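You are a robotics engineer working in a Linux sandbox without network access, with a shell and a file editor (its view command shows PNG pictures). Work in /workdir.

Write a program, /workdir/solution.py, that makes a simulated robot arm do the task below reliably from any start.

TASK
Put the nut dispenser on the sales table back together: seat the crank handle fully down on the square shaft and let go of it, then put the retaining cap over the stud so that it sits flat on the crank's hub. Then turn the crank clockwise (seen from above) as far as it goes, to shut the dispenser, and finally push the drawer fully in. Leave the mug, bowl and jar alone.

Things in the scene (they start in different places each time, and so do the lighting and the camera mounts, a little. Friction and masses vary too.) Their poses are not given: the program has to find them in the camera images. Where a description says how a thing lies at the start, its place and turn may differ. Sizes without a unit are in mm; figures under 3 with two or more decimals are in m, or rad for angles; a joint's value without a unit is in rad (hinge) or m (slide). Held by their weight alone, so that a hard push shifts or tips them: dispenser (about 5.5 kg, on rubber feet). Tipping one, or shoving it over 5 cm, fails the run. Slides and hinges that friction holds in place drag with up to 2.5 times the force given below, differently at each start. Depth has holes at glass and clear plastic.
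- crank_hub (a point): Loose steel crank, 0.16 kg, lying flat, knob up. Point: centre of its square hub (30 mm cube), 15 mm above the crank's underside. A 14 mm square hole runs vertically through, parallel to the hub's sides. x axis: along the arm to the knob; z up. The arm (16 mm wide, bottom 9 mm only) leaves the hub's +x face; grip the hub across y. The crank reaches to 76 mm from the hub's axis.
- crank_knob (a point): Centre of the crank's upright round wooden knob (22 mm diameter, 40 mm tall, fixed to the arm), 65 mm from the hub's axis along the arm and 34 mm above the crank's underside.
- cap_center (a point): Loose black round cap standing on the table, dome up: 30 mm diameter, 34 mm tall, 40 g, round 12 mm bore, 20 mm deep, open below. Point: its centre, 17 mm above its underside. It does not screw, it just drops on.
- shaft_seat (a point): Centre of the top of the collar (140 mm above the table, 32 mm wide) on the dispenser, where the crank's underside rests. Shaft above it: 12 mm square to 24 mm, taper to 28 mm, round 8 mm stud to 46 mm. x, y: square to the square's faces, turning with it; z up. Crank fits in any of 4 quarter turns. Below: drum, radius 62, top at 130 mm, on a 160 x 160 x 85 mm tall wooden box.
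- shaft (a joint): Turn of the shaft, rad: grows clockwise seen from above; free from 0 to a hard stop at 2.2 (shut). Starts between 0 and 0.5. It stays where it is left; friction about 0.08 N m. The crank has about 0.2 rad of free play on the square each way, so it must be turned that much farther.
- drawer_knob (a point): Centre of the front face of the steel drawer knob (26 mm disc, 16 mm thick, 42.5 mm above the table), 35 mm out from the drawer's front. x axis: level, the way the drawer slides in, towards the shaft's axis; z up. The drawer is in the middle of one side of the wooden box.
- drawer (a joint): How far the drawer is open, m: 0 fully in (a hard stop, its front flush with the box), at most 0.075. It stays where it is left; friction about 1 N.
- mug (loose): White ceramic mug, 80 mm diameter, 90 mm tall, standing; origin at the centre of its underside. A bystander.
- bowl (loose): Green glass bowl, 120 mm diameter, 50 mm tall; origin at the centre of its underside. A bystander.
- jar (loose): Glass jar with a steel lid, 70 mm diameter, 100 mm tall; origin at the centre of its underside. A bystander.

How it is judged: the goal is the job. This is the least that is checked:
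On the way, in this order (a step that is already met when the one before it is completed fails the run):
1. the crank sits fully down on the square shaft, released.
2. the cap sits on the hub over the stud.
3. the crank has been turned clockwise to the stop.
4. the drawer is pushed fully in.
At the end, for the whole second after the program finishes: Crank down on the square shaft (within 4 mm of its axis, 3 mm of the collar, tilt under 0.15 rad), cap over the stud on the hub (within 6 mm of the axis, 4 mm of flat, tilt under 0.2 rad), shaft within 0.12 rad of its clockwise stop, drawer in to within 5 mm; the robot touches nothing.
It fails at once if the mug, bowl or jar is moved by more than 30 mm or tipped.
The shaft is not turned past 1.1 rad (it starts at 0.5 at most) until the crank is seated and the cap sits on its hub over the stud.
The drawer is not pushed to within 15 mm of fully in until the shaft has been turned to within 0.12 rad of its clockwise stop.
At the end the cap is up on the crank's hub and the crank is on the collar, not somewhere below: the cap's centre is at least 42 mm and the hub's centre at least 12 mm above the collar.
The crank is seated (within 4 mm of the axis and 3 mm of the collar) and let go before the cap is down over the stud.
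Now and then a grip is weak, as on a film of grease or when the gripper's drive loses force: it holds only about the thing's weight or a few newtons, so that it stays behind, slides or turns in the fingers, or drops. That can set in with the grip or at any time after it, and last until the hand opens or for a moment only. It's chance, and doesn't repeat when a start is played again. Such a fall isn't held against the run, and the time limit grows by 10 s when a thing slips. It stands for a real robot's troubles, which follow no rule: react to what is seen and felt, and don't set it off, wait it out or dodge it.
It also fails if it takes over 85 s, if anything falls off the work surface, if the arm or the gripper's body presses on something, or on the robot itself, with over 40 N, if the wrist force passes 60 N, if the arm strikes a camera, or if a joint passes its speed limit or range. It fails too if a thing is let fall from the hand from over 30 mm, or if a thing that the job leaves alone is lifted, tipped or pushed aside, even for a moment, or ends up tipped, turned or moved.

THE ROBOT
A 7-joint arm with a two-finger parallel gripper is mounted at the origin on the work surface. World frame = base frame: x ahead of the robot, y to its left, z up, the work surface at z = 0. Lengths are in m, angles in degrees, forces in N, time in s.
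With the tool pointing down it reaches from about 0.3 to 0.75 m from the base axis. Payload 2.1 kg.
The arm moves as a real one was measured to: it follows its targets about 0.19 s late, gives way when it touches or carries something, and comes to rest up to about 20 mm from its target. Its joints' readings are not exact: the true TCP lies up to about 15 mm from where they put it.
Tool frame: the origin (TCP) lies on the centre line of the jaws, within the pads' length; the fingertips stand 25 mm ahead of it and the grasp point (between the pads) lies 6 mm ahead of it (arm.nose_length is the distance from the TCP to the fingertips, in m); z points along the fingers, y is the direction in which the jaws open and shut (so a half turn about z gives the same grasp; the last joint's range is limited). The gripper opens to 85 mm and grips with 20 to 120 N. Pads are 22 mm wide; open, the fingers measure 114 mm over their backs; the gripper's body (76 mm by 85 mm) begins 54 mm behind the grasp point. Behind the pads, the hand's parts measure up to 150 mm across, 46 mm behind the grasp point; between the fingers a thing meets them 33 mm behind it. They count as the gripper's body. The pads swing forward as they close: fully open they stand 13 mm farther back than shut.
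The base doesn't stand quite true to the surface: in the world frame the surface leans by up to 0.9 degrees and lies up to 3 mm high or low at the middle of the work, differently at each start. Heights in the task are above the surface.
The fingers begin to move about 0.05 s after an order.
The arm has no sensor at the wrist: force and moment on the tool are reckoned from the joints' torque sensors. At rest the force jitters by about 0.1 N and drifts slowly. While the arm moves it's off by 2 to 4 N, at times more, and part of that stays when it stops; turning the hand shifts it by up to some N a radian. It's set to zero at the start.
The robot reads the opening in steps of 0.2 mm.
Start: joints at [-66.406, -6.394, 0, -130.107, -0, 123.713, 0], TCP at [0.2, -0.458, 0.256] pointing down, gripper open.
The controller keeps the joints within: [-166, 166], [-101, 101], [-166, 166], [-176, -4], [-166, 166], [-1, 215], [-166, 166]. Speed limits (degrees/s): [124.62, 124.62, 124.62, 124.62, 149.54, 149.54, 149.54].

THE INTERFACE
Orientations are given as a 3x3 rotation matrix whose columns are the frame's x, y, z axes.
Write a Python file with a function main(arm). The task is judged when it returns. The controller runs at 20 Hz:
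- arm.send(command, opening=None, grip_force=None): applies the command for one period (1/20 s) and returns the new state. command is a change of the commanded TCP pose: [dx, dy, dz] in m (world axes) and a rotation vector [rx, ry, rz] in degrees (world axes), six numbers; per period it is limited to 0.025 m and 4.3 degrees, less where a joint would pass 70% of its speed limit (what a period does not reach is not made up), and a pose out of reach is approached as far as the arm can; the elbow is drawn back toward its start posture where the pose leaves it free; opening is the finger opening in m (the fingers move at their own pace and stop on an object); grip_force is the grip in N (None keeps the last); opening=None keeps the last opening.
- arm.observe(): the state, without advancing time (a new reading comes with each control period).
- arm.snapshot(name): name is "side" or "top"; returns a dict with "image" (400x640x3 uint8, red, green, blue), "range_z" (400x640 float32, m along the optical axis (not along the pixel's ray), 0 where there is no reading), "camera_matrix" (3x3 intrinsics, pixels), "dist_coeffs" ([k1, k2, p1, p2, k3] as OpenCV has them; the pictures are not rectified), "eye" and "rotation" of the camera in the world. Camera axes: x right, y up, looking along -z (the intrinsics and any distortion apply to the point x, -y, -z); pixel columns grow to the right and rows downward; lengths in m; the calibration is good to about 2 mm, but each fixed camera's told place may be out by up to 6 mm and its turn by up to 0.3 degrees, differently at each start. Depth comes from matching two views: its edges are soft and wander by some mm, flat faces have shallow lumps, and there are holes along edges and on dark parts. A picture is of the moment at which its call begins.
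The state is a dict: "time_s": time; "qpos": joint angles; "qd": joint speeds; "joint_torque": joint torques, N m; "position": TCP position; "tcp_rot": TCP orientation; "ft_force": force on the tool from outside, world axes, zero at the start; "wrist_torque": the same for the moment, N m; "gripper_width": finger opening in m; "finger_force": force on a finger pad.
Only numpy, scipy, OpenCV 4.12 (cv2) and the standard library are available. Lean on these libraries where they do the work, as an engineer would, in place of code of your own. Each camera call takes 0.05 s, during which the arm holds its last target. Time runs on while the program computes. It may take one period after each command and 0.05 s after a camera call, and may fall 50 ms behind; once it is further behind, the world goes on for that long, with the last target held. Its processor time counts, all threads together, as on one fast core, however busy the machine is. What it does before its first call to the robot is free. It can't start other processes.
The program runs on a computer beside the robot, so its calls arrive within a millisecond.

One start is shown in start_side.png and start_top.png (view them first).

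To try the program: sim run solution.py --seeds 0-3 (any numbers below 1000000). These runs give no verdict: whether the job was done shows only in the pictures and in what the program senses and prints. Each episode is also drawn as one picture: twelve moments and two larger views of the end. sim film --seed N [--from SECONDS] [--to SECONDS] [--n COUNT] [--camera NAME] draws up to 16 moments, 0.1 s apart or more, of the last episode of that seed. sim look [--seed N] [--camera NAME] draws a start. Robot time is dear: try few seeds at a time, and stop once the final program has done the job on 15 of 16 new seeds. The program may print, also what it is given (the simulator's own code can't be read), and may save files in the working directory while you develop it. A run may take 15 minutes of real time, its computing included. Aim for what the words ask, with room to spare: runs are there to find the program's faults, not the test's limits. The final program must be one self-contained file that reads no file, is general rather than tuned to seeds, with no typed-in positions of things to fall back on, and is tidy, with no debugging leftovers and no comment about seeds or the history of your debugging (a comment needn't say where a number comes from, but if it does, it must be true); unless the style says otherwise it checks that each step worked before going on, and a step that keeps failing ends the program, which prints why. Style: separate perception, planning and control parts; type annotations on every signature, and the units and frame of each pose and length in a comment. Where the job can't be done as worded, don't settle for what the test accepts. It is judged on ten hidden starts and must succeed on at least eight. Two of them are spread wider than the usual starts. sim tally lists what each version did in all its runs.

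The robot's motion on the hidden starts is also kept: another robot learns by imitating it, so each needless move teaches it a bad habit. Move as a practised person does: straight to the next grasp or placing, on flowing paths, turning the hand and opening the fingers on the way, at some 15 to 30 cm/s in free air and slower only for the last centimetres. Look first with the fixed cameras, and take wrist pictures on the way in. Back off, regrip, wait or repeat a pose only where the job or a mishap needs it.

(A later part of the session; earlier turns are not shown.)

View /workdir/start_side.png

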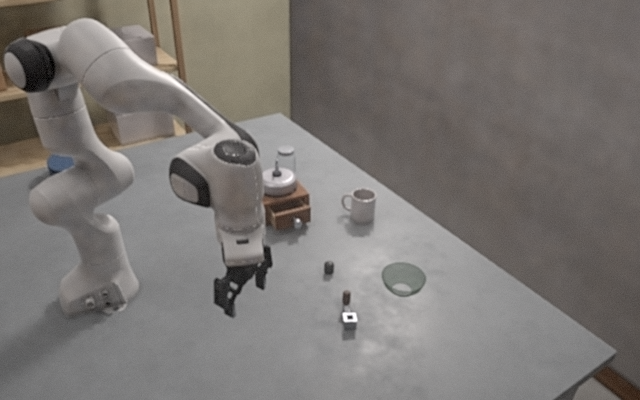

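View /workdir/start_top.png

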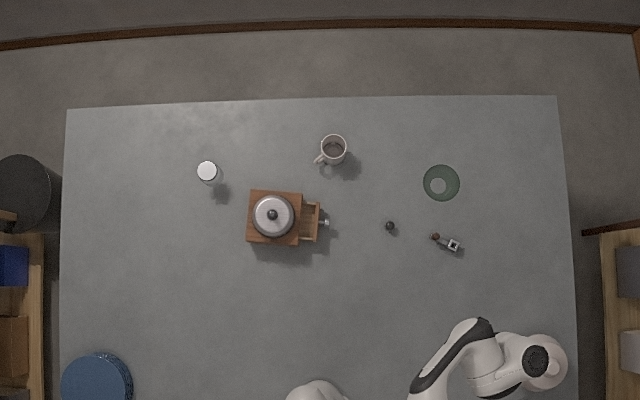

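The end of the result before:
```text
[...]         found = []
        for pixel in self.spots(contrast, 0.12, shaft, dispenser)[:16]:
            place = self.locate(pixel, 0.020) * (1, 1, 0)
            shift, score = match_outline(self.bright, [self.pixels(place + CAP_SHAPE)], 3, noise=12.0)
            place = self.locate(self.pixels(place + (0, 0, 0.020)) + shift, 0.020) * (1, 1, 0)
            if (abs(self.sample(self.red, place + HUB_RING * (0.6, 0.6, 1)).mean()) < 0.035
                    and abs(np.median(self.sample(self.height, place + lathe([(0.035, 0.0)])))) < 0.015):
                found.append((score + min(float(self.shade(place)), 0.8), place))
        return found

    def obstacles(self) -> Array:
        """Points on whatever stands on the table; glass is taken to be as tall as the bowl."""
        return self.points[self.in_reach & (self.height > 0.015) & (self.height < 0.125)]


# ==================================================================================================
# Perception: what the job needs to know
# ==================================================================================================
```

```bash
cd /workdir && sed -n 345,432p solution.py; echo -------; sed -n 618,900p solution.py
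```

```bash
cd /workdir && sed -n 900,1280p solution.py
```

```bash
cd /workdir && sed -n 1280,1604p solution.py
```

```text
        values, tool = (self.x if x is None else x)[self.HELD], self.tool(q, x)
        return Pose(tool.apply(values[:3]), tool.R @ rotation(vec(0, values[3], 0)) * (flip, -flip, -1))

    def _linearise(self, function: Callable[[Array], Array]) -> tuple[Array, Array]:
        value, step = function(self.x), 1e-6
        return value, np.array([function(self.x + dx) - value for dx in np.eye(self.x.size) * step]).T / step

    def assign(self, part: slice, function: Callable[[Array], Array], sigma: Array | float) -> None:
        """Make a part of the state a function of the rest, plus noise."""
        change = np.eye(self.x.size)
        self.x[part], change[part] = self._linearise(function)
        self.P = change @ self.P @ change.T
        self.loosen(part, sigma)

    def loosen(self, part: slice, sigma: Array | float) -> None:
        index = np.arange(self.x.size)[part]
        self.P[index, index] += np.square(sigma)

    def update(self, residual: Callable[[Array], Array], sigma: Array | float, gate: float = 4.5) -> bool:
        """Take in that `residual` is zero to within sigma, unless that is over `gate` deviations out."""
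        value, H = self._linearise(residual)
        S = H @ self.P @ H.T + np.diag(np.broadcast_to(np.square(sigma), value.shape))
        if value @ np.linalg.solve(S, value) > gate ** 2 + value.size:
            return False
        gain = np.linalg.solve(S, H @ self.P).T
        self.x = self.x - gain @ value
        self.P = self.P - gain @ S @ gain.T
        return True

    def match(self, view: View, shapes: Sequence[Array], search: int,
              hidden: Sequence[Array] = (), brown: bool = False) -> tuple[Array, float]:
        """Pixel shift and score of dark or brown `shapes`, partly covered by `hidden` ones (world points, m)."""
        camera = self.camera(view)
        return match_outline(view.brown_dark if brown else view.brightness, [camera.project(s) for s in shapes], search,
                             [camera.project(s) for s in hidden])

    def sight(self, view: View, anchor: Callable[[Array], Array], shapes: Sequence[Array], search: int,
              sigma: Array | float, hidden: Sequence[Array] = (), brown: bool = False) -> bool:
        """Match dark `shapes` (world points, m) in a view and update on it; they move with the world
        point anchor(x). `search` and `sigma` are in pixels. Returns whether they were seen."""
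        shift, score = self.match(view, shapes, search, hidden, brown)
        seen = self.camera(view).project(anchor(self.x)) + shift
        ok = score >= GOOD_MATCH and self.update(lambda x: self.camera(view, x).project(anchor(x)) - seen, sigma)
        return ok

    def see_table(self, view: View) -> None:
        """Update on the plane that the depth picture shows within the arm's reach."""
        camera = self.camera(view)
        rows, cols = np.mgrid[0:view.depth.shape[0]:4, 0:view.depth.shape[1]:4].reshape(2, -1)
        points = camera.pose.apply(camera.rays(np.c_[cols, rows]) * view.depth[rows, cols][:, None])
        points = points[(np.abs(points - (0.5, 0, 0)) < (0.3, 0.55, 0.03)).all(1)]
        design, inliers = np.c_[np.ones(len(points)), points[:, :2]], np.ones(len(points), bool)
        for _ in range(5):
            plane = np.linalg.lstsq(design[inliers], points[inliers, 2], rcond=None)[0]
            off = points[:, 2] - design @ plane
            inliers = np.abs(off) < 2.5 * off[inliers].std()
        marks = camera.pose.local([(x, y, plane @ (1, x, y)) for x in (0.35, 0.65) for y in (-0.3, 0.3)])
        scale = self.CAMERAS[view.name].stop - 1
        self.update(lambda x: self.table(x).local(self.camera(view, x).pose.apply(marks * (1 + x[scale])))[:, 2],
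                    0.0008, gate=np.inf)

    def see_hand(self, view: View, hidden: Sequence[Array] = ()) -> bool:
        """Update on the wrist's disc (top view) or on the gripper's silhouette (side view)."""
        if view.name == "top":
            middle = WRIST_DISC.mean(0)
            return self.sight(view, lambda x: self.links(view.q, x)[5].apply(middle),
                              [self.links(view.q)[5].apply(WRIST_DISC)], 12, 0.3)
        tool = self.tool(view.q)
        return self.sight(view, lambda x: self.tool(view.q, x).apply(vec(0, 0, -0.04)),
                          [tool.apply(s) for s in gripper_shapes(view.width)], 12, vec(0.25, 0.35),
                          [*arm_shapes(self.links(view.q))[:2], *hidden])

    def robot_shapes(self, view: View) -> list[Array]:
        """Outlines (world, m) of the arm and the gripper at the moment of a view."""
        tool = self.tool(view.q)
        return arm_shapes(self.links(view.q)) + [tool.apply(s) for s in gripper_shapes(view.width)]

    def see_standing(self, view: View, part: slice, shape: Array, search: int, sigma: Array | float,
                     hidden: Sequence[Array] = ()) -> bool:
        """Update on a dark `shape` (part frame, m) of a part that stands on the table."""
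        middle = shape.mean(0)
        return self.sight(view, lambda x: self.standing(part, x).apply(middle), [self.standing(part).apply(shape)],
                          search, sigma, [*self.robot_shapes(view), *hidden], shape is KNOB_SHAPE)

    def see_held_knob(self, view: View, flip: float, search: int) -> bool:
        """Update on the knob of the crank in the hand."""
        middle = KNOB_SHAPE.mean(0)
        return self.sight(view, lambda x: self.held(view.q, flip, x).apply(middle),
-------
# Perception: what the job needs to know
# ==================================================================================================

@dataclass(frozen=True)
class Part:
    """A part that goes over the stud."""
    name: str
    state: slice  # its place in the Estimate
    mark: Array  # outline of its dark feature, part frame, m
    outlines: tuple[Array, ...]  # all that it hides
    rest: float  # m, of its underside above the collar once it is fitted


CRANK = Part("crank", Estimate.CRANK, KNOB_SHAPE, (KNOB_SHAPE, HUB_SHAPE), 0.0)
CAP = Part("cap", Estimate.CAP, CAP_SHAPE, (CAP_SHAPE,), HUB_SIZE)


class Scene:
    """Keeps the estimate and the map of the table up to date from views."""

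    def __init__(self, top: View, side: View) -> None:
        est = self.estimate = Estimate()
        est.see_table(top)
        est.see_table(side)
        survey = Survey(top, est)
        shaft = survey.find_shaft()
        est.assign(est.SHAFT, lambda x: shaft, 0.01)
        if not est.see_standing(top, est.SHAFT, COLLAR_SHAPE, 4, 0.15):
            raise Failure("the dispenser's collar is not to be seen")
        self.dispenser = survey.find_dispenser(est.x[est.SHAFT])
        self.top_eye = top.told.pose.p  # world, m
        self.side_yaw = yaw_of(est.seat() - side.told.pose.p)  # of the side camera's view of the shaft
        self.obstacles = survey.obstacles()  # table frame, m
        self.located: set[str] = set()  # names of the parts whose places on the table are known
        self.find_parts(top, side)

    def find_parts(self, top: View, side: View) -> None:
        """Locate whichever of the crank and the cap stand on the table in view of the top camera."""
        est = self.estimate
        survey = Survey(top, est)
        est.see_hand(side)
        est.see_hand(top)
        crank = survey.find_crank(survey.brown_spots(est.x[est.SHAFT], self.dispenser))
        if crank is not None:
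            est.assign(est.CRANK, lambda x: crank, vec(0.008, 0.008, 0.1))
            if (est.see_standing(top, est.CRANK, HOLE_SHAPE, 2, 0.2)
                    and est.see_standing(top, est.CRANK, KNOB_SHAPE, 3, 0.3)):
                self.located.add(CRANK.name)
                est.see_standing(side, est.CRANK, KNOB_SHAPE, 5, vec(0.3, 1.5))
        caps = []
        for score, place in survey.cap_candidates(est.x[est.SHAFT], self.dispenser):
            _, from_side = est.match(side, [est.table().apply(place + CAP_SHAPE)], 3, est.robot_shapes(side))
            caps.append((score + np.nan_to_num(from_side, nan=0.8), *place[:2]))
        if caps and max(caps)[0] > (1.7 if crank is None else 2.0):  # the crank's dark places score up to about 2
            est.assign(est.CAP, lambda x: vec(*max(caps)[1:]), 0.008)
            if est.see_standing(top, est.CAP, CAP_SHAPE, 1, 0.2):
                self.located.add(CAP.name)
                est.see_standing(side, est.CAP, CAP_SHAPE, 5, vec(0.2, 0.5))

    def forget(self, part: Part) -> None:
        """Note that a part has left its place on the table."""
        self.located.discard(part.name)
        pose = self.estimate.standing(part.state)
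        for outline in part.outlines:
            middle = self.estimate.table().local(pose.apply(outline.mean(0)))
            self.obstacles = self.obstacles[np.linalg.norm((self.obstacles - middle)[:, :2], axis=1) > 0.032]

    def find_fallen(self, top: View, side: View, part: Part) -> Fallen | None:
        """A part on its side, if the views in which find_parts has just looked for it show it so."""
        est = self.estimate
        if part is CRANK:
            survey = Survey(top, est)
            return None if part.name in self.located else survey.find_fallen_crank(
                survey.brown_spots(est.x[est.SHAFT], self.dispenser))
        if part.name not in self.located:
            return None
        foot = est.standing(est.CAP)

        def score(shape: Array) -> float:
            return float(np.nansum([est.match(view, [foot.apply(shape)], 2, est.robot_shapes(view))[1]
                                    for view in (top, side)]))

        yaws = np.radians(np.arange(-180, 180, 15))
        lying = (CAP_SHAPE - (0, 0, CAP_HEIGHT / 2)) @ rotation(vec(0, np.pi / 2, 0)).T + (0, 0, CAP_RADIUS)
        scores = [score(lying @ rotation(vec(0, 0, yaw)).T) for yaw in yaws]
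        if max(scores) < score(CAP_SHAPE):
            return None
        return Fallen(vec(*est.x[est.CAP], CAP_RADIUS), float(yaws[np.argmax(scores)]))

    def track_hand(self, view: View) -> None:
        self.estimate.loosen(Estimate.JOINTS, 0.0002)
        self.estimate.see_hand(view)

    def track_load(self, view: View, part: Part, flip: float, slipped: bool) -> float:
        """Update on the hand and on how the part sits in it, afresh if it may have `slipped`.
        Returns by how much (rad) the crank has swung knob-down, if too far to be fitted; otherwise 0."""
        est = self.estimate
        est.loosen(est.JOINTS, 0.0002)
        est.loosen(est.HELD, vec(0.0002, 0.0, 0.0002, 0.004))
        load = [est.held(view.q, flip).apply(outline) for outline in part.outlines]
        est.see_hand(view, load)
        if view.name == "top":
            if part is CRANK and not slipped:
                est.see_held_knob(view, flip, 4)
        elif part is CAP:
            if slipped or not est.see_held_cap(view, 3):
                est.loosen(est.HELD, vec(0.0005, 0.0, 0.008 if slipped else 0.002, 0.0))
                est.see_held_cap(view, 7)
        else:
            est.see_standing(view, est.SHAFT, COLLAR_SHAPE, 3, vec(0.25, 1.5), load)
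            if slipped or not est.see_held_knob(view, flip, 4):
                droop = self.crank_droop(view, flip)
                if droop is not None and abs(droop) > np.radians(10.0):
                    return droop
                if droop is not None:
                    est.loosen(est.HELD, vec(0.002, 0.0, 0.003, 0.05))
                    est.see_held_knob(view, flip, 5)
        return 0.0

    def best_knob(self, view: View, cranks: Sequence[Pose], search: int) -> int | None:
        """Index of the candidate crank pose (world) whose knob a view shows best, if it shows any."""
        est, hidden = self.estimate, self.estimate.robot_shapes(view)
        best, best_score = None, GOOD_MATCH - 0.1
        for index, crank in enumerate(cranks):
            knob = crank.apply(KNOB_SHAPE)
            pixel = est.camera(view).project(knob.mean(0))
            if cv2.getRectSubPix(view.redness, (7, 7), tuple(pixel.tolist())).mean() < KNOB_REDNESS / 2:
                continue
            shift, score = est.match(view, [knob], search, hidden, brown=True)
            red = cv2.getRectSubPix(view.redness, (3, 3), tuple((pixel + shift).tolist())).mean()
            score -= 0.04 * np.linalg.norm(shift)
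            if score > best_score and red > KNOB_REDNESS:
                best, best_score = index, score
        return best

    def crank_droop(self, view: View, flip: float) -> float | None:
        """How far (rad) the held crank has swung knob-down about the middle of the pads, if that can be seen."""
        held = self.estimate.held(view.q, flip)
        droops = np.radians(np.arange(-14.0, 99.0, 7.0))
        turned = [held.R @ rotation(vec(0, droop, 0)) for droop in droops]
        index = self.best_knob(view, [Pose(held.apply(GRIP_MIDDLE) - R @ GRIP_MIDDLE, R) for R in turned], 3)
        return None if index is None else float(droops[index])

    def on_shaft(self, yaw: float, height: float) -> Pose:
        """World pose of a part on the shaft's axis at a yaw, its underside `height` (m) above the collar."""
        foot = self.estimate.standing(Estimate.SHAFT)
        return Pose(foot.apply(vec(0, 0, COLLAR_HEIGHT + height)), foot.R @ rotation(vec(0, 0, yaw)))

    def height_on_shaft(self, side: View, part: Part, yaw: float) -> float | None:
        """How far (m) above its fitted place the side view shows a part to be: None if it isn't on the shaft,
        0 if the robot hides the place."""
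        est, results = self.estimate, []
        for extra in (0.0, 0.012, 0.024):
            mark = self.on_shaft(yaw, part.rest + extra).apply(part.mark)
            shift, score = est.match(side, [mark], 3, est.robot_shapes(side), brown=part is CRANK)
            rise = est.camera(side).project(mark[0] + vec(0, 0, 0.001)) - est.camera(side).project(mark[0])
            if np.isnan(score):
                results.append((0.0, 0.0))
            elif score >= GOOD_MATCH:
                results.append((score, extra + 0.001 * float(shift @ rise / (rise @ rise))))
        return max(results)[1] if results else None

    def crank_yaw(self, top: View, expected: float) -> float | None:
        """Yaw of the crank on the shaft, within half a turn of the expected one, if its knob stands out in depth."""
        survey = Survey(top, self.estimate)
        yaws = expected + np.arange(-np.pi, np.pi, 0.03)
        tops = [vec(*self.estimate.x[Estimate.SHAFT], COLLAR_HEIGHT + KNOB_TOP) + KNOB_REACH * heading(y) for y in yaws]
        heights = survey.sample(survey.height, np.array(tops))
        heights[ndimage.maximum_filter1d(heights, 15, mode="wrap") > COLLAR_HEIGHT + KNOB_TOP + 0.015] = 0.0  # the arm
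        heights = ndimage.uniform_filter1d(heights, 9, mode="wrap")
        return float(yaws[heights.argmax()]) if heights.max() > COLLAR_HEIGHT + 0.015 else None


# ==================================================================================================
# Planning: paths and choices of hand orientation
# ==================================================================================================

PERIOD = 0.05  # s
CRUISE, ACCELERATION, TURN_RATE = 0.28, 0.7, np.radians(75.0)  # m/s, m/s^2, rad/s
UP = vec(0, 0, 1)


@dataclass(frozen=True)
class Aim:
    """A TCP target: world position (m), yaw of the tool's x axis, and lean from upright about the jaws' axis."""
    p: Array
    yaw: float
    lean: float = 0.0

    def vector(self) -> Array:
        return vec(*self.p, self.yaw, self.lean)

    @staticmethod
    def of(vector: Array) -> Aim:
        return Aim(vector[:3], vector[3], vector[4])


def tool_axes(table: Pose, yaw: float, lean: float = 0.0) -> Array:
    """World orientation of a tool that points down at the table."""
    return (table.R @ rotation(yaw * UP) * (1, -1, -1)) @ rotation(vec(0, lean, 0))


def smoothstep(u: Array | float) -> Array | float:
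    u = np.clip(u, 0.0, 1.0)
    return u * u * (3 - 2 * u)


class Path:
    """A timed, rounded path from one aim to another by way of corner points (world, m).

    The hand turns on the way, but not on the legs that lead out of and into a tight place. It slows
    for the last centimetres and arrives at `end_speed` (m/s).
    """

    def __init__(self, start: Aim, corners: Sequence[Array], goal: Aim, end_speed: float = 0.0) -> None:
        knots = [start.p, *corners, goal.p]
        u = np.linspace(0, 1, 25)[:, None]
        pieces = [start.p[None]]
        for i in range(1, len(knots) - 1):
            before, corner, after = knots[i - 1:i + 2]
            enter = corner + (before - corner) * min(0.5, 0.08 / (np.linalg.norm(before - corner) + 1e-9))
            leave = corner + (after - corner) * min(0.5, 0.08 / (np.linalg.norm(after - corner) + 1e-9))
            pieces.append((1 - u) ** 2 * enter + 2 * u * (1 - u) * corner + u ** 2 * leave)
        line = np.vstack([*pieces, goal.p[None]])
        along = np.r_[0, np.cumsum(np.linalg.norm(np.diff(line, axis=0), axis=1) + 1e-6)]
        s = np.linspace(0, along[-1], 200)
        step = s[1]
        points = np.column_stack([np.interp(s, along, line[:, axis]) for axis in range(3)])
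        first, last = along[1] if len(corners) > 1 else 0.0, along[-2] if corners else along[-1]
        turn = (goal.vector() - start.vector())[3:]
        angles = start.vector()[3:] + smoothstep((s - first) / (last - first))[:, None] * turn
        bend = ndimage.uniform_filter1d(
            np.linalg.norm(np.gradient(np.gradient(points, step, axis=0), step, axis=0), axis=1), 5)
        speed = np.minimum.reduce([np.full(s.size, CRUISE), np.sqrt(1.5 * ACCELERATION / (bend + 1e-6)),
                                   TURN_RATE / (np.linalg.norm(np.gradient(angles, step, axis=0), axis=1) + 1e-6),
                                   0.035 + 2.8 * (s[-1] - s)])
        speed[0], speed[-1] = 0.0, end_speed
        for order in (range(1, s.size), range(s.size - 2, -1, -1)):
            for i in order:
                speed[i] = min(speed[i], np.sqrt(speed[i - order.step] ** 2 + 2 * ACCELERATION * step))
        self.times = np.r_[0, np.cumsum(2 * step / (speed[1:] + speed[:-1]))]
        self.samples = np.c_[points, angles, s[-1] - s]
        self.duration = float(self.times[-1])

    def at(self, time: float) -> tuple[Array, float]:
        """The aim as a vector, and the distance (m) still to go, at a time from the start."""
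        row = np.array([np.interp(time, self.times, column) for column in self.samples.T])
        return row[:5], float(row[5])


def wrist_yaws(yaw: float, place: Array, period: float = np.pi) -> list[float]:
    """The tool yaws, `period` apart, that the last joint can reach over a world point."""
    options = yaw + period * np.arange(-8, 9)
    return [float(option) for option in options if abs(option - yaw_of(place)) < WRIST_LIMIT]


def hand_clearance(obstacles: Array, tips: Array, yaw: float, width: float) -> float:
    """Least level gap (m, negative for an overlap) between obstacle points and an upright hand whose fingertips' middle is at
    `tips`, opened by `width`; all in the table frame."""
    local = np.abs((obstacles - tips)[:, :2] @ rotation(yaw * UP)[:2, :2])
    gap = 0.1
    for rise, half_x, half_y in ((0.0, 0.011, width / 2 + 0.011), (0.030, 0.014, width / 2 + 0.018),
                                 (0.042, 0.018, width / 2 + 0.035), (0.070, 0.038, 0.075)):
        beside = local[obstacles[:, 2] > tips[2] + rise - 0.006]
        outside = beside - (half_x, half_y)
        gap = (np.linalg.norm(np.maximum(outside, 0), axis=1) + np.minimum(outside.max(1), 0)).min(initial=gap)
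    return float(gap)


def crowding(gap: float) -> float:
    """Cost of a clearance (m), comparable with radians of hand turn."""
    return 400.0 * max(0.016 - gap, 0.0)


@dataclass(frozen=True)
class Grasp:
    """How a part is taken and put: tool yaws (rad), and whether its x axis is the tool's (1) or opposite (-1)."""
    take_yaw: float
    put_yaw: float
    flip: float
    opening: float  # m, on the way in
```

```text

def plan_crank(crank: Pose, seat: Array, facing: float, hand_yaw: float, side_yaw: float,
               clearance: Callable[[float, float], float]) -> Grasp:
    """Pick the grasp and the quarter turn with little turning of the hand that keep the knob within reach and
    show the crank broadside to the side camera, which looks along `side_yaw`. clearance(yaw, opening) is the
    gap (m) around the grasp."""
    crank_yaw = yaw_of(crank.R[:, 0])

    def cost(take: float, put: float) -> float:
        sweep = put - take + crank_yaw - np.linspace(0, SHAFT_STOP + CRANK_PLAY, 12)
        reach = max(np.linalg.norm((seat + KNOB_REACH * heading(yaw))[:2]) for yaw in sweep)
        return (abs(take - hand_yaw) + abs(put - take) + 0.3 * abs(put - yaw_of(seat))
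                + 4 * abs(np.cos(put - side_yaw)) + 200 * max(reach - EASY_REACH, 0.0))

    take, put = min(((take, put) for take in wrist_yaws(crank_yaw, crank.p)
                     for put in wrist_yaws(facing - SHAFT_START, seat, np.pi / 2)), key=lambda pair: cost(*pair))
    opening = min((0.060, 0.052, 0.044), key=lambda width: crowding(clearance(take, width)) - 50 * width)
    return Grasp(take, put, float(np.sign(np.cos(take - crank_yaw))), opening)


def plan_cap(cap: Pose, seat: Array, hand_yaw: float, side_yaw: float,
             clearance: Callable[[float, float], float]) -> Grasp:
    """Close the jaws as nearly along the side camera's view as the neighbours allow: they then centre
    the cap in the one direction that this camera can't judge."""
    best = min(wrist_yaws(side_yaw - np.pi / 2, seat), key=lambda yaw: abs(yaw - hand_yaw))
    _, take, opening = min((abs(yaw - best) + crowding(clearance(yaw, width)) - 30 * width, yaw, width)
                           for yaw in best + np.radians(np.arange(-90, 91, 10)) for width in (0.056, 0.044)
                           if abs(yaw - yaw_of(cap.p)) < WRIST_LIMIT)
    return Grasp(float(take), best, 1.0, opening)


def plan_righting(fallen: Fallen, obstacles: Array) -> tuple[Grasp, Array]:
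    """How to take a fallen part with its up direction along the tool's x, and where (table frame, m) there is
    room to lean the hand over sideways and so stand the part up."""
    radial = yaw_of(fallen.grip)
    take = radial + float(np.clip(wrap(fallen.up_yaw - radial), -WRIST_LIMIT, WRIST_LIMIT))
    others = obstacles[np.linalg.norm((obstacles - fallen.grip)[:, :2], axis=1) > 0.03]

    def cost(spot: Array, yaw: float) -> float:
        local = (others - spot)[:, :2] @ rotation(yaw * UP)[:2, :2]
        gap = (np.abs(local + (0.12, 0)) - (0.18, 0.10)).max(1).min(initial=0.1)
        return 8 * float(np.linalg.norm(spot - fallen.grip)) + abs(yaw - take) + crowding(gap)

    spot, put = min(((radius * heading(azimuth), azimuth + side) for radius in (0.42, 0.47, 0.52, 0.57)
                     for azimuth in np.radians(np.arange(-55, 41, 6)) for side in (np.pi / 2, -np.pi / 2)),
                    key=lambda option: cost(*option))
    return Grasp(take, float(put), 1.0, 0.050), spot


def plan_push(start: Array, facing: float, hand_yaw: float, obstacles: Array) -> tuple[float, float]:
    """Tool yaw, and fingertip height (m), for pushing the drawer's knob with the side of the shut fingers,
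    starting over the point `start`. Points are in the table frame."""
    square = min(wrist_yaws(facing, start), key=lambda yaw: abs(yaw - hand_yaw))
    _, yaw, height = min(
        (abs(skew) + 20 * height + crowding(hand_clearance(obstacles, vec(*start[:2], height), square + skew, 0.0)),
         square + skew, height)
        for skew in np.radians([0, -10, 10, -20, 20]) for height in (PULL_HEIGHT - 0.010, PULL_HEIGHT - 0.002))
    return float(yaw), height


def plan_lookout(hand: Array, spot: Array, eye: Array, height: float) -> Array:
    """The TCP position at world z `height` (m) that is nearest to `hand` and from which the arm does not
    hide a `spot` from a camera at `eye`. All points are in the world, m."""
    def on_table(point: Array) -> Array:
        return (eye + (point - eye) * eye[2] / (eye[2] - point[2]))[:2]

    def cost(place: Array) -> float:
        shoulder, wrist = vec(0, 0, 0.6), place + 0.33 * UP
        arm = [on_table(a + u * (b - a)) for a, b in ((shoulder, wrist), (wrist, place)) for u in np.linspace(0, 1, 9)]
        gap = np.linalg.norm(arm - spot[:2], axis=1).min()
        return float(np.linalg.norm(place - hand) + 20 * max(0.18 - gap, 0.0))

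    return min((radius * heading(yaw_of(hand) + swing) + height * UP for radius in np.arange(0.32, 0.66, 0.055)
                for swing in np.arange(-0.9, 0.91, 0.15)), key=cost)


# ==================================================================================================
# Control: holding the true TCP on its aim
# ==================================================================================================

def take_view(arm: Any, name: str) -> View:
    state = arm.observe()
    return View.of(name, arm.snapshot(name), state)


class Hand:
    """Servo around the arm's soft, lagging and sticking position control.

    The arm is modelled as springs and dampers at the joints and at the flange, with dry friction in
    the joints. What that model predicts is fed forward, and an integrator takes up the rest.
    """

    JOINT_SPRING, FLANGE_SPRING = np.diag([40, 30, 50, 25, 35, 25, 10]), np.diag([400] * 3 + [15] * 3)  # SI
    JOINT_DAMPER, FLANGE_DAMPER = np.diag([4, 6, 5, 5, 3, 2, 1]), np.diag([37] * 3 + [2] * 3)  # SI
    FRICTION = vec(0.6, 0.8, 0.6, 0.7, 0.5, 0.5, 0.3)  # N m, a little under what the joints have
    EVEN_LAG = 0.095  # s; the dampers' lag is made this long in every direction
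    LAG = vec(0.0, 0.15, 0.3, 0.35, 0.2, 0.0, 0.0)  # share of each of the last aims in where the arm is
    INTEGRAL = 2.0  # 1/s
    RETURN_RATE = 2.5  # 1/s; an error counts as this much wanted speed in offsetting friction
    CREEP = 0.015  # rad/s of joint speed at which most of the friction is offset
    BIAS_LIMIT = vec(0.02, 0.02, 0.02, 0.06, 0.06, 0.06)  # m, rad

    def __init__(self, arm: Any, estimate: Estimate) -> None:
        self.arm, self.estimate = arm, estimate
        self.state = arm.observe()
        self.sent = Pose(np.array(self.state["position"]), np.array(self.state["tcp_rot"]))
        self.aim = Aim(self.sent.p, yaw_of(self.sent.R[:, 0]))
        self.history = [self.aim.vector()] * len(self.LAG)  # aims, in terms of the joint readings
        self.bias = np.zeros(6)  # world shift (m) and turn (rad) added to the command
        self.feed = np.zeros(6)  # the same, from the model
        self.forces = [np.array(self.state["ft_force"])] * 6
        self.stepped = self.time
        self.rebase()

    @property
    def time(self) -> float:
        return float(self.state["time_s"])

    @property
    def q(self) -> Array:
        """Joint readings, rad."""
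        return np.radians(self.state["qpos"])

    @property
    def width(self) -> float:
        """Finger opening, m."""
        return float(self.state["gripper_width"])

    @property
    def pad_force(self) -> float:
        """Sum of the forces on the two pads, N."""
        return 2 * float(self.state["finger_force"])

    def pose(self) -> Pose:
        """True world pose of the TCP."""
        return self.estimate.tool(self.q)

    def force(self, periods: int = 2) -> Array:
        """World force on the tool (N), averaged over the last periods. Its zero wanders."""
        return np.mean(self.forces[-periods:], axis=0)

    def view(self, name: str) -> View:
        return take_view(self.arm, name)

    def rebase(self) -> None:
        """Aim at where the TCP is now thought to be, letting go of any force that the aim built up."""
        self.aim = Aim(self.pose().p, self.aim.yaw, self.aim.lean)
        self.history = [vec(*self.state["position"], self.aim.yaw, self.aim.lean)] * len(self.LAG)

    def step(self, aim: Aim, opening: float | None = None, grip: float | None = None,
             yielding: Sequence[Array] = (), press: float = 0.0) -> None:
        """Head for `aim` for one period. Along the `yielding` directions (world, orthonormal) errors
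        are not corrected, so that there the arm acts as a spring of about 0.5 N/mm. `press` is the force (N)
        with which the hand bears down; it is kept from bending the arm sideways."""
        self.state = self.arm.observe()
        table, true = self.estimate.table(), self.pose()
        misreading = true.p - self.state["position"]
        wanted = aim.vector() - vec(*misreading, 0, 0)
        for _ in range(min(round((self.time - self.stepped) / PERIOD) - 1, len(self.LAG))):
            self.history = self.history[1:] + self.history[-1:]
        expected = Aim.of(self.LAG @ self.history)
        error = np.r_[expected.p - self.state["position"],
                      rotvec(tool_axes(table, expected.yaw, expected.lean) @ true.R.T)]
        for direction in yielding:
            error[:3] -= direction * (direction @ error[:3])
        rush = np.linalg.norm(self.history[-2][:3] - self.history[0][:3]) / (5 * PERIOD) / 0.1
        self.bias = np.clip(self.bias + self.INTEGRAL * error * PERIOD / (1 + rush ** 2),
                            -self.BIAS_LIMIT, self.BIAS_LIMIT)
        axes = tool_axes(table, aim.yaw, aim.lean)
        motion = np.r_[aim.p - self.aim.p, rotvec(axes @ tool_axes(table, self.aim.yaw, self.aim.lean).T)]
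        velocity = motion / max(self.time - self.stepped, PERIOD)
        self.feed += 0.6 * (self._model_offset(velocity, error, press) - self.feed)
        trim = self.bias + self.feed
        axes = rotation(trim[3:]) @ self.state["tcp_rot"] @ true.R.T @ axes
        shift, turn = wanted[:3] + trim[:3] - self.sent.p, rotvec(axes @ self.sent.R.T)
        speeds = np.linalg.pinv(jacobian(link_frames(self.q), TOOL_LENGTH)) @ np.r_[shift, turn] / PERIOD
        excess = max(1.0, np.linalg.norm(shift) / 0.024, np.linalg.norm(turn) / np.radians(4.25),
                     np.abs(speeds / SPEED_LIMITS).max() / 0.63)  # the arm would drop what is beyond its limits
        shift, turn = shift / excess, turn / excess
        self.sent = Pose(self.sent.p + shift, rotation(turn) @ self.sent.R)
        self.aim, self.stepped = aim, self.time
        self.history = self.history[1:] + [wanted]
        self.state = self.arm.send(np.r_[shift, np.degrees(turn)], opening, grip)
        self.forces = self.forces[1:] + [np.array(self.state["ft_force"])]

    def _model_offset(self, velocity: Array, error: Array, press: float) -> Array:
        """World shift (m) and turn (rad) by which the command must lead to move the TCP at `velocity`."""
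        links = link_frames(self.q)
        tcp, flange = jacobian(links, TOOL_LENGTH), jacobian(links, FLANGE_LENGTH)
        speeds, returning = (np.linalg.pinv(tcp) @ np.c_[velocity, self.RETURN_RATE * error]).T
        torque = (self.FRICTION * np.tanh((speeds + returning) / self.CREEP)
                  + (self.JOINT_DAMPER + flange.T @ self.FLANGE_DAMPER @ flange) @ speeds)
        stiffness = self.JOINT_SPRING + flange.T @ self.FLANGE_SPRING @ flange
        lead, bend = (tcp @ np.linalg.solve(stiffness, np.c_[torque, -press * tcp[2]])).T
        return lead + bend * (1, 1, 0, 1, 1, 1) - self.EVEN_LAG * velocity

    def follow(self, corners: Sequence[Array], goal: Callable[[], Aim], opening: float | None = None,
               events: Sequence[tuple[float, Callable[[], Any]]] = (), watch: Callable[[], None] = lambda: None,
               end_speed: float = 0.0) -> None:
        """Travel by way of corners (world, m) to a goal that may shift as the estimate improves.

        Each event is a distance to go (m) and an action; at most one runs per period. watch() runs
        every period.
        """
        planned = goal()
        path = Path(self.aim, corners, planned, end_speed)
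        pending = sorted(events, key=lambda event: -event[0])
        self.state = self.arm.observe()
        length, time, shift = path.at(0.0)[1], 0.0, np.zeros(5)
        while time < path.duration or pending:
            time += PERIOD
            aim, to_go = path.at(time)
            shift += 0.5 * ((goal().vector() - planned.vector()) * smoothstep(1.5 - 1.5 * to_go / length) - shift)
            self.step(Aim.of(aim + shift), opening if time > 0.25 else None)
            watch()
            if pending and to_go <= pending[0][0] + 1e-9:
                pending.pop(0)[1]()
                time += PERIOD / 2

    def settle(self, goal: Aim, tolerance: float, watch: Callable[[], None] = lambda: None) -> None:
        """Hold the goal until the TCP is within `tolerance` (m) of it, or for 0.6 s at most."""
        deadline = self.time + 0.6
        while self.time < deadline and np.linalg.norm(self.pose().p - goal.p) > tolerance:
            self.step(goal)
            watch()

    def work_fingers(self, opening: float, grip: float | None = None) -> None:
        """Open or shut the fingers in place until they stop."""
        widths = []
        while len(widths) < 4 or (abs(widths[-1] - widths[-3]) > 0.0005 and len(widths) < 30):
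            self.step(self.aim, opening, grip, yielding=np.eye(3))
            widths.append(self.width)
            if abs(self.width - opening) < 0.003:
                break


# ==================================================================================================
# Control: the steps of the job
# ==================================================================================================

ATTEMPTS = 4
GRIP, LIGHT_GRIP = 60.0, 20.0  # N
WEAK_GRIP = 40.0  # N; a grip that reads less than this has gone slack
FINGER_GIVE = 0.0015  # m by which the fingers yield when a part is pressed home
TIP_HEIGHT = 0.007  # m, of the fingertips above the underside of a part being taken
LIFT = 0.11  # m, length of the upright leg of a path out of or into a place on the table
HOVER = 0.014  # m between a carried part and the top of the stud where feeling takes over
DEPTH_TRIM = 0.0013  # m; by touch the shaft is on average this much nearer the side camera than by sight
RELEASE_OPENING = 0.048  # m
CLEAR_HEIGHT = COLLAR_HEIGHT + STUD_TOP + 0.035 + TIP_HEIGHT + NOSE  # m, of the TCP passing over the dispenser


class Mishap(Exception):
    """An attempt went wrong in a way that another attempt may mend."""


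class WeakGrip(Mishap):
    """The grip went slack as the part was leaving the table."""


class Job:
    def __init__(self, arm: Any) -> None:
        self.scene = Scene(take_view(arm, "top"), take_view(arm, "side"))
        self.estimate = self.scene.estimate
        self.hand = Hand(arm, self.estimate)
        self.trim = -DEPTH_TRIM * heading(self.scene.side_yaw)  # world, m; until the shaft has been felt
        self.droop = 0.0  # rad by which the held crank has swung knob-down
        self.slipped = False  # whether the present grip has been felt to go slack
        self.crank_yaw = self.stop_yaw = 0.0  # of the crank on the shaft: now, and at the stop

    def run(self) -> None:
        self.retry("seat the crank", lambda: self.fit(CRANK))
        self.retry("put the cap on", lambda: self.fit(CAP))
        self.retry("turn the crank", self.turn_crank)
        self.retry("shut the drawer", self.shut_drawer)

    def retry(self, what: str, step: Callable[[], None]) -> None:
        for attempt in range(1, ATTEMPTS + 1):
            try:
                return step()
            except Mishap as mishap:
                print(f"At {self.hand.time:.1f} s, attempt {attempt} to {what}: {mishap}.")
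        raise Failure(f"could not {what} in {ATTEMPTS} attempts")

    # ---- getting about ----

    def over(self, place: Array, height: float) -> Array:
        """The world point at a height (m) above the table, over a world point."""
        table = self.estimate.table()
        return table.apply(vec(*table.local(place)[:2], height))

    def corners_to(self, goal: Array) -> list[Array]:
        """Corners (world, m) of a way to a TCP position: straight up out of any tight place, above the
        dispenser where it is near, and straight down at the end."""
        start, seat = self.hand.aim.p, self.estimate.seat()
        if np.linalg.norm((goal - start)[:2]) < 0.01:
            return []

        def reach(point: Array) -> float:
            return float(np.linalg.norm((point - seat)[:2]))

        def above(point: Array) -> Array:
            return self.over(point, CLEAR_HEIGHT + 0.008 if reach(point) < 0.16 else LIFT + TIP_HEIGHT + NOSE)

        corners = [above(start)] if start[2] < above(start)[2] - 0.01 else []
        nearest = min(np.linspace(start, goal, 30), key=reach)
        if (reach(start) < 0.08) != (reach(goal) < 0.08) and max(reach(start), reach(goal)) > 0.22:
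            corners.append(self.over(seat + 0.11 * heading(yaw_of(max(start, goal, key=reach) - seat)), CLEAR_HEIGHT))
        elif reach(nearest) < 0.16 < min(reach(start), reach(goal)):
            corners.append(self.over(nearest, CLEAR_HEIGHT + 0.02))
        return corners + ([above(goal)] if goal[2] < above(goal)[2] - 0.01 else [])

    def travel(self, goal: Aim, opening: float | None = None) -> None:
        self.hand.follow(self.corners_to(goal.p), lambda: goal, opening)

    def look_for(self, part: Part, spot: Array | None) -> None:
        """Move the arm out of the top camera's view of a spot (world, m), or else of the whole table, and
        locate a part on the table. A part found on its side is stood up."""
        hand, scene = self.hand, self.scene
        for _ in range(ATTEMPTS + 1):
            if spot is None:
                place = self.over(0.42 * heading(np.radians(-85.0)), CLEAR_HEIGHT)
            else:
                place = plan_lookout(hand.aim.p, spot, scene.top_eye, float(np.clip(hand.aim.p[2], 0.16, CLEAR_HEIGHT)))
            if np.linalg.norm((place - self.estimate.seat())[:2]) < 0.2:
                place = self.over(place, CLEAR_HEIGHT + 0.008)
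            goal = Aim(place, yaw_of(place) + float(np.clip(hand.aim.yaw - yaw_of(place), -2.0, 2.0)))
            self.travel(goal, 0.060)
            hand.settle(goal, 0.01)
            top, side = hand.view("top"), hand.view("side")
            scene.find_parts(top, side)
            fallen = scene.find_fallen(top, side, part)
            if fallen is not None:
                print(f"At {hand.time:.1f} s the {part.name} lies on its side; standing it up.")
                scene.located.discard(part.name)
                spot = self.stand_up(fallen)
            elif part.name in scene.located:
                return
            elif spot is None:
                break
            else:
                spot = None
        raise Failure(f"the {part.name} is not to be found upright on the table")

    def stand_up(self, fallen: Fallen) -> Array:
        """Take a fallen part across its round piece, lean the hand until the part is nearly upright, and let it
        settle on the table. Returns where (world, m) to look for it."""
        hand, table = self.hand, self.estimate.table()
        grasp, spot = plan_righting(fallen, self.scene.obstacles)

        def aim(middle: Array, yaw: float, lean: float) -> Aim:
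            """Puts the point 10 mm behind the fingertips at `middle` (table frame, m)."""
            return Aim(table.apply(middle) - (NOSE - 0.010) * tool_axes(table, yaw, lean)[:, 2], yaw, lean)

        down = aim(fallen.grip + 0.001 * UP, grasp.take_yaw, 0.0)
        self.travel(down, grasp.opening)
        hand.settle(down, 0.002)
        hand.work_fingers(0.0, GRIP)
        if hand.width < 0.015:
            hand.work_fingers(grasp.opening)
            return table.apply(fallen.grip)
        upright, lean = aim(spot + LIFT * UP, grasp.put_yaw, 0.0), np.radians(64.0)
        self.travel(upright)
        hand.follow([], lambda: aim(spot + 0.056 * UP, grasp.put_yaw, lean))
        self.touch_down(0.044)
        hand.work_fingers(grasp.opening)
        hand.follow([], lambda: aim(spot + 0.08 * UP, grasp.put_yaw, lean), end_speed=0.05)
        hand.follow([], lambda: aim(spot + 0.14 * UP, grasp.put_yaw, 0.0))
        return table.apply(spot)

    def touch_down(self, travel: float) -> None:
        """Sink until the table is felt, by `travel` (m) at most."""
        hand, start = self.hand, self.hand.aim
        for step, depth in enumerate(np.arange(0.0, travel, 0.03 * PERIOD)):
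            if step <= 5:
                zero = hand.force(3)
            elif (hand.force() - zero)[2] > 3.5:
                break
            hand.step(Aim(start.p - depth * UP, start.yaw, start.lean), yielding=[UP])
        hand.rebase()
```

```text

    # ---- fitting a part over the stud ----

    def fit(self, part: Part) -> None:
        """Take a part from the table, put it over the stud, let go and see that it is down."""
        hand, scene = self.hand, self.scene
        if part.name not in scene.located:
            self.look_for(part, None)
        home, grasp = self.estimate.standing(part.state), self.plan_grasp(part)
        try:
            self.take(part, grasp)
            self.carry(part, grasp)
            self.put(part, grasp)
        except Mishap as mishap:
            self.recover(part, grasp, home, mishap)
            raise

    def recover(self, part: Part, grasp: Grasp, home: Pose, mishap: Mishap) -> None:
        """End with open fingers and the part's place on the table known. `home` is where it was taken from."""
        hand, scene = self.hand, self.scene
        spot = self.over(hand.pose().p, 0.0)
        if isinstance(mishap, WeakGrip):
            down = Aim(home.apply((TIP_HEIGHT + NOSE) * UP), grasp.take_yaw)
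            hand.follow([], lambda: down)
            hand.settle(down, 0.003)
            hand.work_fingers(RELEASE_OPENING)
            self.estimate.loosen(part.state, 0.0015)
            scene.located.add(part.name)
            return
        if self.holding():
            self.put_back(part, home, grasp)
            spot = home.p
            hand.rebase()
        hand.work_fingers(grasp.opening)
        scene.forget(part)
        self.look_for(part, spot)

    def plan_grasp(self, part: Part) -> Grasp:
        est, scene = self.estimate, self.scene
        pose = est.standing(part.state)
        place = est.table().local(pose.p)
        distance = np.linalg.norm(scene.obstacles[:, :2] - place[:2], axis=1)
        others = scene.obstacles[(distance > 0.035) & (distance < 0.12)]

        def clearance(yaw: float, opening: float) -> float:
            return hand_clearance(others, place + TIP_HEIGHT * UP, yaw, opening)

        if part is CRANK:
            return plan_crank(pose, est.seat(), scene.dispenser.facing, self.hand.aim.yaw, scene.side_yaw, clearance)
        return plan_cap(pose, est.seat(), self.hand.aim.yaw, scene.side_yaw, clearance)

    def holding(self) -> bool:
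        return 0.025 < self.hand.width < 0.034

    def check_grip(self) -> None:
        if not self.holding():
            raise Mishap(f"the fingers are {self.hand.width * 1000:.0f} mm apart, so they don't hold the part")

    def grip(self, origin: Callable[[Array], Array], sigma: float) -> None:
        """Shut the fingers on a part whose origin is at the world point origin(x), to within sigma (m)."""
        est, hand = self.estimate, self.hand
        hand.work_fingers(0.0, GRIP)
        self.droop, self.slipped, q = 0.0, False, hand.q
        self.check_grip()
        est.assign(est.HELD, lambda x: vec(*est.tool(q, x).local(origin(x)) * (1, 0, 1), 0),
                   vec(sigma, 0.0002, sigma, 0.012))

    def take(self, part: Part, grasp: Grasp) -> None:
        est, hand = self.estimate, self.hand

        def goal() -> Aim:
            return Aim(est.standing(part.state).apply((TIP_HEIGHT + NOSE) * UP), grasp.take_yaw)

        def guard() -> None:
            if hand.pose().p[2] < goal().p[2] + 0.06 and (hand.force() - zero)[2] > 10.0:
                hand.rebase()
                raise Mishap(f"the fingers came down on something beside the {part.name}")

        zero = hand.force()
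        if np.linalg.norm(hand.aim.p - goal().p) > 0.005:
            looks = [(to_go, lambda name=name: self.scene.track_hand(hand.view(name)))
                     for to_go, name in ((0.13, "top"), (0.085, "side"), (0.055, "side"))]
            hand.follow(self.corners_to(goal().p), goal, grasp.opening, looks, guard)
            hand.settle(goal(), 0.0025, guard)
        self.grip(lambda x: est.standing(part.state, x).p, 0.0006)
        self.scene.forget(part)

    def aim_load(self, yaw: float, height: float) -> Aim:
        """The aim that holds the load upright on the shaft's axis, its underside `height` (m) above the collar."""
        held = self.estimate.x[Estimate.HELD]
        axes = tool_axes(self.estimate.table(), yaw, -held[3])
        return Aim(self.scene.on_shaft(0.0, height).p + self.trim - axes @ held[:3], yaw, -held[3])

    def carry(self, part: Part, grasp: Grasp) -> None:
        """Bring the load over the stud, looking on the way at the hand and at how the load sits in it."""
        hand = self.hand

        def goal() -> Aim:
            return self.aim_load(grasp.put_yaw, STUD_TOP + HOVER)

        def feel() -> None:
            self.check_grip()
            self.slipped |= hand.pad_force < 2 * WEAK_GRIP
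            if self.slipped and np.linalg.norm(hand.aim.p - start) < 0.03:
                raise WeakGrip(f"the grip on the {part.name} fell to {hand.pad_force / 2:.0f} N")

        start, corners = hand.aim.p, self.corners_to(goal().p)
        length = Path(hand.aim, corners, goal()).at(0.0)[1]
        looks = [(to_go, lambda name=name: self.watch_load(hand.view(name), part, grasp))
                 for to_go, name in ((length - 0.09, "side"), (length - 0.15, "top"), (0.17, "top"), (0.06, "side"),
                                     (0.035, "top"), (0.015, "side"))]
        hand.follow(corners, goal, None, looks, feel, end_speed=0.03)

    def watch_load(self, view: View, part: Part, grasp: Grasp) -> None:
        self.droop = self.scene.track_load(view, part, grasp.flip, self.slipped)
        if self.droop:
            raise Mishap(f"the crank has swung {np.degrees(self.droop):.0f} degrees in the fingers")

    def lower(self, part: Part, yaw: float, flip: float) -> bool:
        """Lower the load over the stud, feeling for the way. Returns whether it was felt, in a sound grip,
        to come to rest at the right height.

        Stopped by the stud's top, it slides outward in a spiral until it drops. The crank, stopped by
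        the square's shoulders, gives way sideways and is twisted to and fro until it drops.
        """
        est, hand = self.estimate, self.hand
        normal = est.table().R[:, 2]
        level = float((hand.aim.p - self.aim_load(yaw, 0.0).p) @ normal)
        zero, offset, heights = hand.force(3), np.zeros(3), []
        searched = twisted = twist = 0.0  # s, s, rad
        began, inside = hand.time, False
        while True:
            self.check_grip()
            self.slipped |= hand.pad_force < 2 * WEAK_GRIP
            place = est.held(hand.q, flip).p - est.seat()
            heights.append(float(place @ normal))
            height, sideways = heights[-1], place - heights[-1] * normal - self.trim
            if len(heights) <= 6 and heights[0] > STUD_TOP + 0.008:
                zero = hand.force(4)
            force = hand.force() - zero
            press = float(force @ normal)
            blocked = press > 2.5 and len(heights) > 3 and heights[-4] - height < 0.001
            if height < part.rest - 0.006 or (blocked and press > 4.0 and height < part.rest + (0.005 if part is CRANK else 0.010)):
                break
            if searched > 5.0 or twisted > 6.0 or hand.time > began + 12.0:
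                raise Mishap(f"the {part.name} does not go down over the stud")
            if not inside and height < STUD_TOP - 0.006:
                inside, offset = True, sideways if searched else offset
            touching = inside and np.linalg.norm(force) > 2.0
            if touching:
                shove = force - press * normal
                offset = offset + 0.005 * PERIOD * shove * max(0.0, 1 - 0.7 / (np.linalg.norm(shove) + 1e-9))
            wobble = np.zeros(3)
            if (inside and part is CRANK and height > 0.005
                    and (blocked or twisted and height > SQUARE_TOP - 0.008 and press > 1.0)):
                twisted += PERIOD
                wobble = min(0.004 * twisted, 0.002) * heading(8.0 * twisted)
                twist = min(0.14 + 0.06 * twisted, 0.3) * np.sin(3.5 * twisted)
            elif not inside and (blocked or searched and press > 1.0):
                searched += PERIOD
                angle = np.sqrt(2 * 0.014 * searched / 0.00045)
                offset = 0.00045 * angle * heading(angle)
            if height > STUD_TOP + 0.002 and hand.time < began + 1.2:
                fastest = np.interp(np.linalg.norm(sideways), (0.001, 0.003), (0.03, 0.008))
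            else:
                fastest = np.interp(level - part.rest, (0.004, 0.012), (0.025, 0.04))
            level -= PERIOD * np.clip(0.008 * ((5.5 if inside else 4.0) - press), -0.03, fastest)
            level = max(level, height - 0.03)
            aim = self.aim_load(yaw + twist, level)
            hand.step(Aim(aim.p + offset + wobble, aim.yaw, aim.lean), yielding=np.eye(3) if touching else [normal],
                      press=max(press - 1.0, 0.0))
        q, felt = hand.q, blocked and not self.slipped and abs(height + FINGER_GIVE - part.rest) < 0.004
        if felt and part is CRANK:
            est.loosen(est.HELD, vec(0.0002, 0.0, 0.001, 0.0))
            est.loosen(est.SHAFT, 0.002 if searched else 0.0)
            est.update(lambda x: est.held(q, flip, x).p - est.seat(x) + FINGER_GIVE * normal,
                       vec(0.0008, 0.0008, 0.0005), gate=np.inf)
            self.trim = np.zeros(3)
        hand.rebase()
        return felt

    def put(self, part: Part, grasp: Grasp) -> None:
        """Lower the load and let go. Unless it was felt to seat, look; if it stands too high, grip it anew."""
        est, hand, scene = self.estimate, self.hand, self.scene
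        for _ in range(ATTEMPTS):
            felt = self.lower(part, grasp.put_yaw, grasp.flip)
            if part is CRANK:
                self.crank_yaw = yaw_of(est.held(hand.q, grasp.flip).R[:, 0])
                square = self.crank_yaw + wrap(4 * (scene.dispenser.facing - SHAFT_START - self.crank_yaw)) / 4
                self.stop_yaw = square + SHAFT_START - SHAFT_STOP - CRANK_PLAY
            hand.work_fingers(RELEASE_OPENING)
            if part is CAP:
                self.reach_for_knob()
            extra = 0.0 if felt else scene.height_on_shaft(hand.view("side"), part, self.crank_yaw)
            if extra is None:
                raise Mishap(f"the {part.name} is not to be seen on the shaft")
            if extra < 0.008:
                return
            print(f"At {hand.time:.1f} s the {part.name} stands {extra * 1000:.0f} mm too high; gripping it anew.")
            height = part.rest + extra
            goal = Aim(scene.on_shaft(0.0, height + TIP_HEIGHT + NOSE).p, hand.aim.yaw if part is CRANK else grasp.put_yaw)
            hand.follow([] if part is CRANK else self.corners_to(goal.p), lambda: goal)
            hand.settle(goal, 0.002)
            self.grip(lambda x: est.seat(x) + height * UP, 0.002)
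        raise Failure(f"the {part.name} does not stay down on the shaft")

    def put_back(self, part: Part, home: Pose, grasp: Grasp) -> None:
        """Lay the load where it was taken from. A drooping crank is rolled down about the end of its arm."""
        hand = self.hand
        end = vec(KNOB_REACH + KNOB_RADIUS, 0, 0)

        def aim(droop: float, height: float) -> Aim:
            middle = end + rotation(vec(0, droop, 0)) @ (GRIP_MIDDLE - end)
            return Aim(home.apply(middle - GRIP_MIDDLE + (height + TIP_HEIGHT + NOSE) * UP), grasp.take_yaw)

        def look() -> None:
            droop = self.scene.crank_droop(hand.view("side"), grasp.flip) if part is CRANK else None
            self.droop = self.droop if droop is None else droop

        hand.follow(self.corners_to(aim(0.0, 0.0).p), lambda: aim(max(self.droop, 0.0), 0.03), events=[(0.15, look)])
        droop, height, zero = max(self.droop, 0.0), 0.03, hand.force(4)
        while self.holding() and (droop > 0 or height > -0.004) and (hand.force() - zero)[2] < (15.0 if droop else 4.0):
            if height > -0.004:
                height -= 0.04 * PERIOD
            else:
                droop = max(droop - 0.8 * PERIOD, 0.0)
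            hand.step(aim(droop, height), grip=LIGHT_GRIP, yielding=[UP])

    # ---- turning the crank ----

    def knob_aim(self) -> Callable[[float], Aim]:
        """The aim that holds the crank's knob between the pads, as a function of the crank's yaw."""
        start, stop, seat = self.crank_yaw, self.stop_yaw, self.estimate.seat()
        skew, run_in = np.radians(25.0), 0.45  # the round knob lets the hand turn less than the crank does
        span = max(start - stop - run_in, 0.01)
        sweep = max(span - skew, 0.0)
        yaw = min((y for y in wrist_yaws(start - skew, seat) if y - sweep > yaw_of(seat) - WRIST_LIMIT),
                  key=lambda y: abs(y - self.hand.aim.yaw))

        def around(angle: float) -> Aim:
            return Aim(self.scene.on_shaft(angle, 0.024 + NOSE).apply(vec(KNOB_REACH, 0, 0)),
                       yaw - sweep * float(np.clip((start - angle) / span, 0, 1)))

        return around

    def reach_for_knob(self) -> None:
        goal = self.knob_aim()(self.crank_yaw)
        self.travel(goal, RELEASE_OPENING)
        self.hand.settle(goal, 0.008)

    def turn_crank(self) -> None:
        """With the knob loosely between the pads, lead it clockwise until the pads feel the stop."""
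        hand, seat = self.hand, self.estimate.seat()
        stop, around = self.stop_yaw, self.knob_aim()
        angle, rate = self.crank_yaw, 0.0
        while True:
            actual = angle + wrap(yaw_of(hand.pose().p - seat) - angle)
            forward, near = heading(actual - np.pi / 2), actual < stop + 0.15
            stopped = hand.pad_force > (6.2 if actual < stop - 0.05 else 14.0)
            if stopped or angle < stop - 1.0 or actual < stop - 0.6:
                break
            rate = min(rate + 4.0 * PERIOD, 1.5, 0.65 + 2.5 * max(angle - stop, 0))
            angle -= rate * PERIOD
            on_circle = max(angle, actual - (0.15 if near else 0.5))
            aim = around(on_circle)
            hand.step(Aim(aim.p + KNOB_REACH * (on_circle - angle) * forward, aim.yaw), 0.026, yielding=[forward])
        hand.rebase()
        hand.aim = around(actual + 0.12)
        hand.work_fingers(RELEASE_OPENING)
        if stopped and actual < stop:
            return
        place = plan_lookout(hand.aim.p, seat, self.scene.top_eye, CLEAR_HEIGHT + 0.008)
        self.travel(Aim(place, hand.aim.yaw))
        yaw = self.scene.crank_yaw(hand.view("top"), stop + 1.0)
        if yaw is None:
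            raise Failure("the crank did not reach its stop, and its knob is not to be seen")
        self.crank_yaw = yaw
        self.reach_for_knob()
        raise Mishap("the crank stuck short of its stop" if stopped else "the fingers lost the knob")

    # ---- shutting the drawer ----

    def shut_drawer(self) -> None:
        """Push the drawer's knob with the side of the shut fingers until the drawer stops flush with the box."""
        est, hand, scene = self.estimate, self.hand, self.scene
        dispenser, foot = scene.dispenser, est.standing(est.SHAFT)
        out = foot.R @ heading(dispenser.facing)
        flush = foot.p + (BOX_HALF + PULL_OUT + PAD_HALF_WIDTH) * out
        level = dispenser.opening + 0.014
        others = scene.obstacles[~dispenser.covers(scene.obstacles[:, :2] - est.x[est.SHAFT], PULL_OUT + 0.014)]
        yaw, height = plan_push(est.table().local(flush + level * out), dispenser.facing, hand.aim.yaw, others)

        def at(opening: float) -> Aim:
            return Aim(self.over(flush + opening * out, height + NOSE), yaw)

        start = at(level)
        high = hand.aim.p[2] > start.p[2] + 0.07
        corners = [self.over(hand.aim.p, CLEAR_HEIGHT + 0.008), self.over(start.p, CLEAR_HEIGHT - 0.02)] if high else []
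        hand.follow(corners, lambda: start, events=[(0.18, lambda: hand.step(hand.aim, 0.0))])
        speed, zero, openings = 0.0, hand.force(3), []
        while True:
            actual = float((hand.pose().p - at(0.0).p) @ out)
            openings.append(actual)
            resistance = float((hand.force() - zero) @ out)
            halted = len(openings) > 3 and openings[-4] - actual < 0.001
            shut = halted and resistance > 6.5 and actual < 0.005
            if shut or resistance > 16.0 or level < actual - 0.06 or actual < -0.012:
                break
            speed = min(speed + ACCELERATION * PERIOD, 0.12, 0.045 + 3.0 * max(level, 0))
            level -= speed * PERIOD
            hand.step(at(level), yielding=[out])
        hand.rebase()
        away = Aim(at(actual + 0.025).p + 0.04 * UP, yaw)
        hand.follow([at(actual + 0.02).p], lambda: away)
        if not shut:
            scene.dispenser = Dispenser(dispenser.facing, actual if actual > 0 else dispenser.opening)
            raise Mishap(f"the drawer was not felt to stop flush with the box, but {actual * 1000:.0f} mm from there")


def main(arm: Any) -> None:
    try:
        Job(arm).run()
        print("Done: the crank and the cap are on, the dispenser is shut and the drawer is in.")
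    except Failure as reason:
        print(f"Stopped: {reason}.")
```

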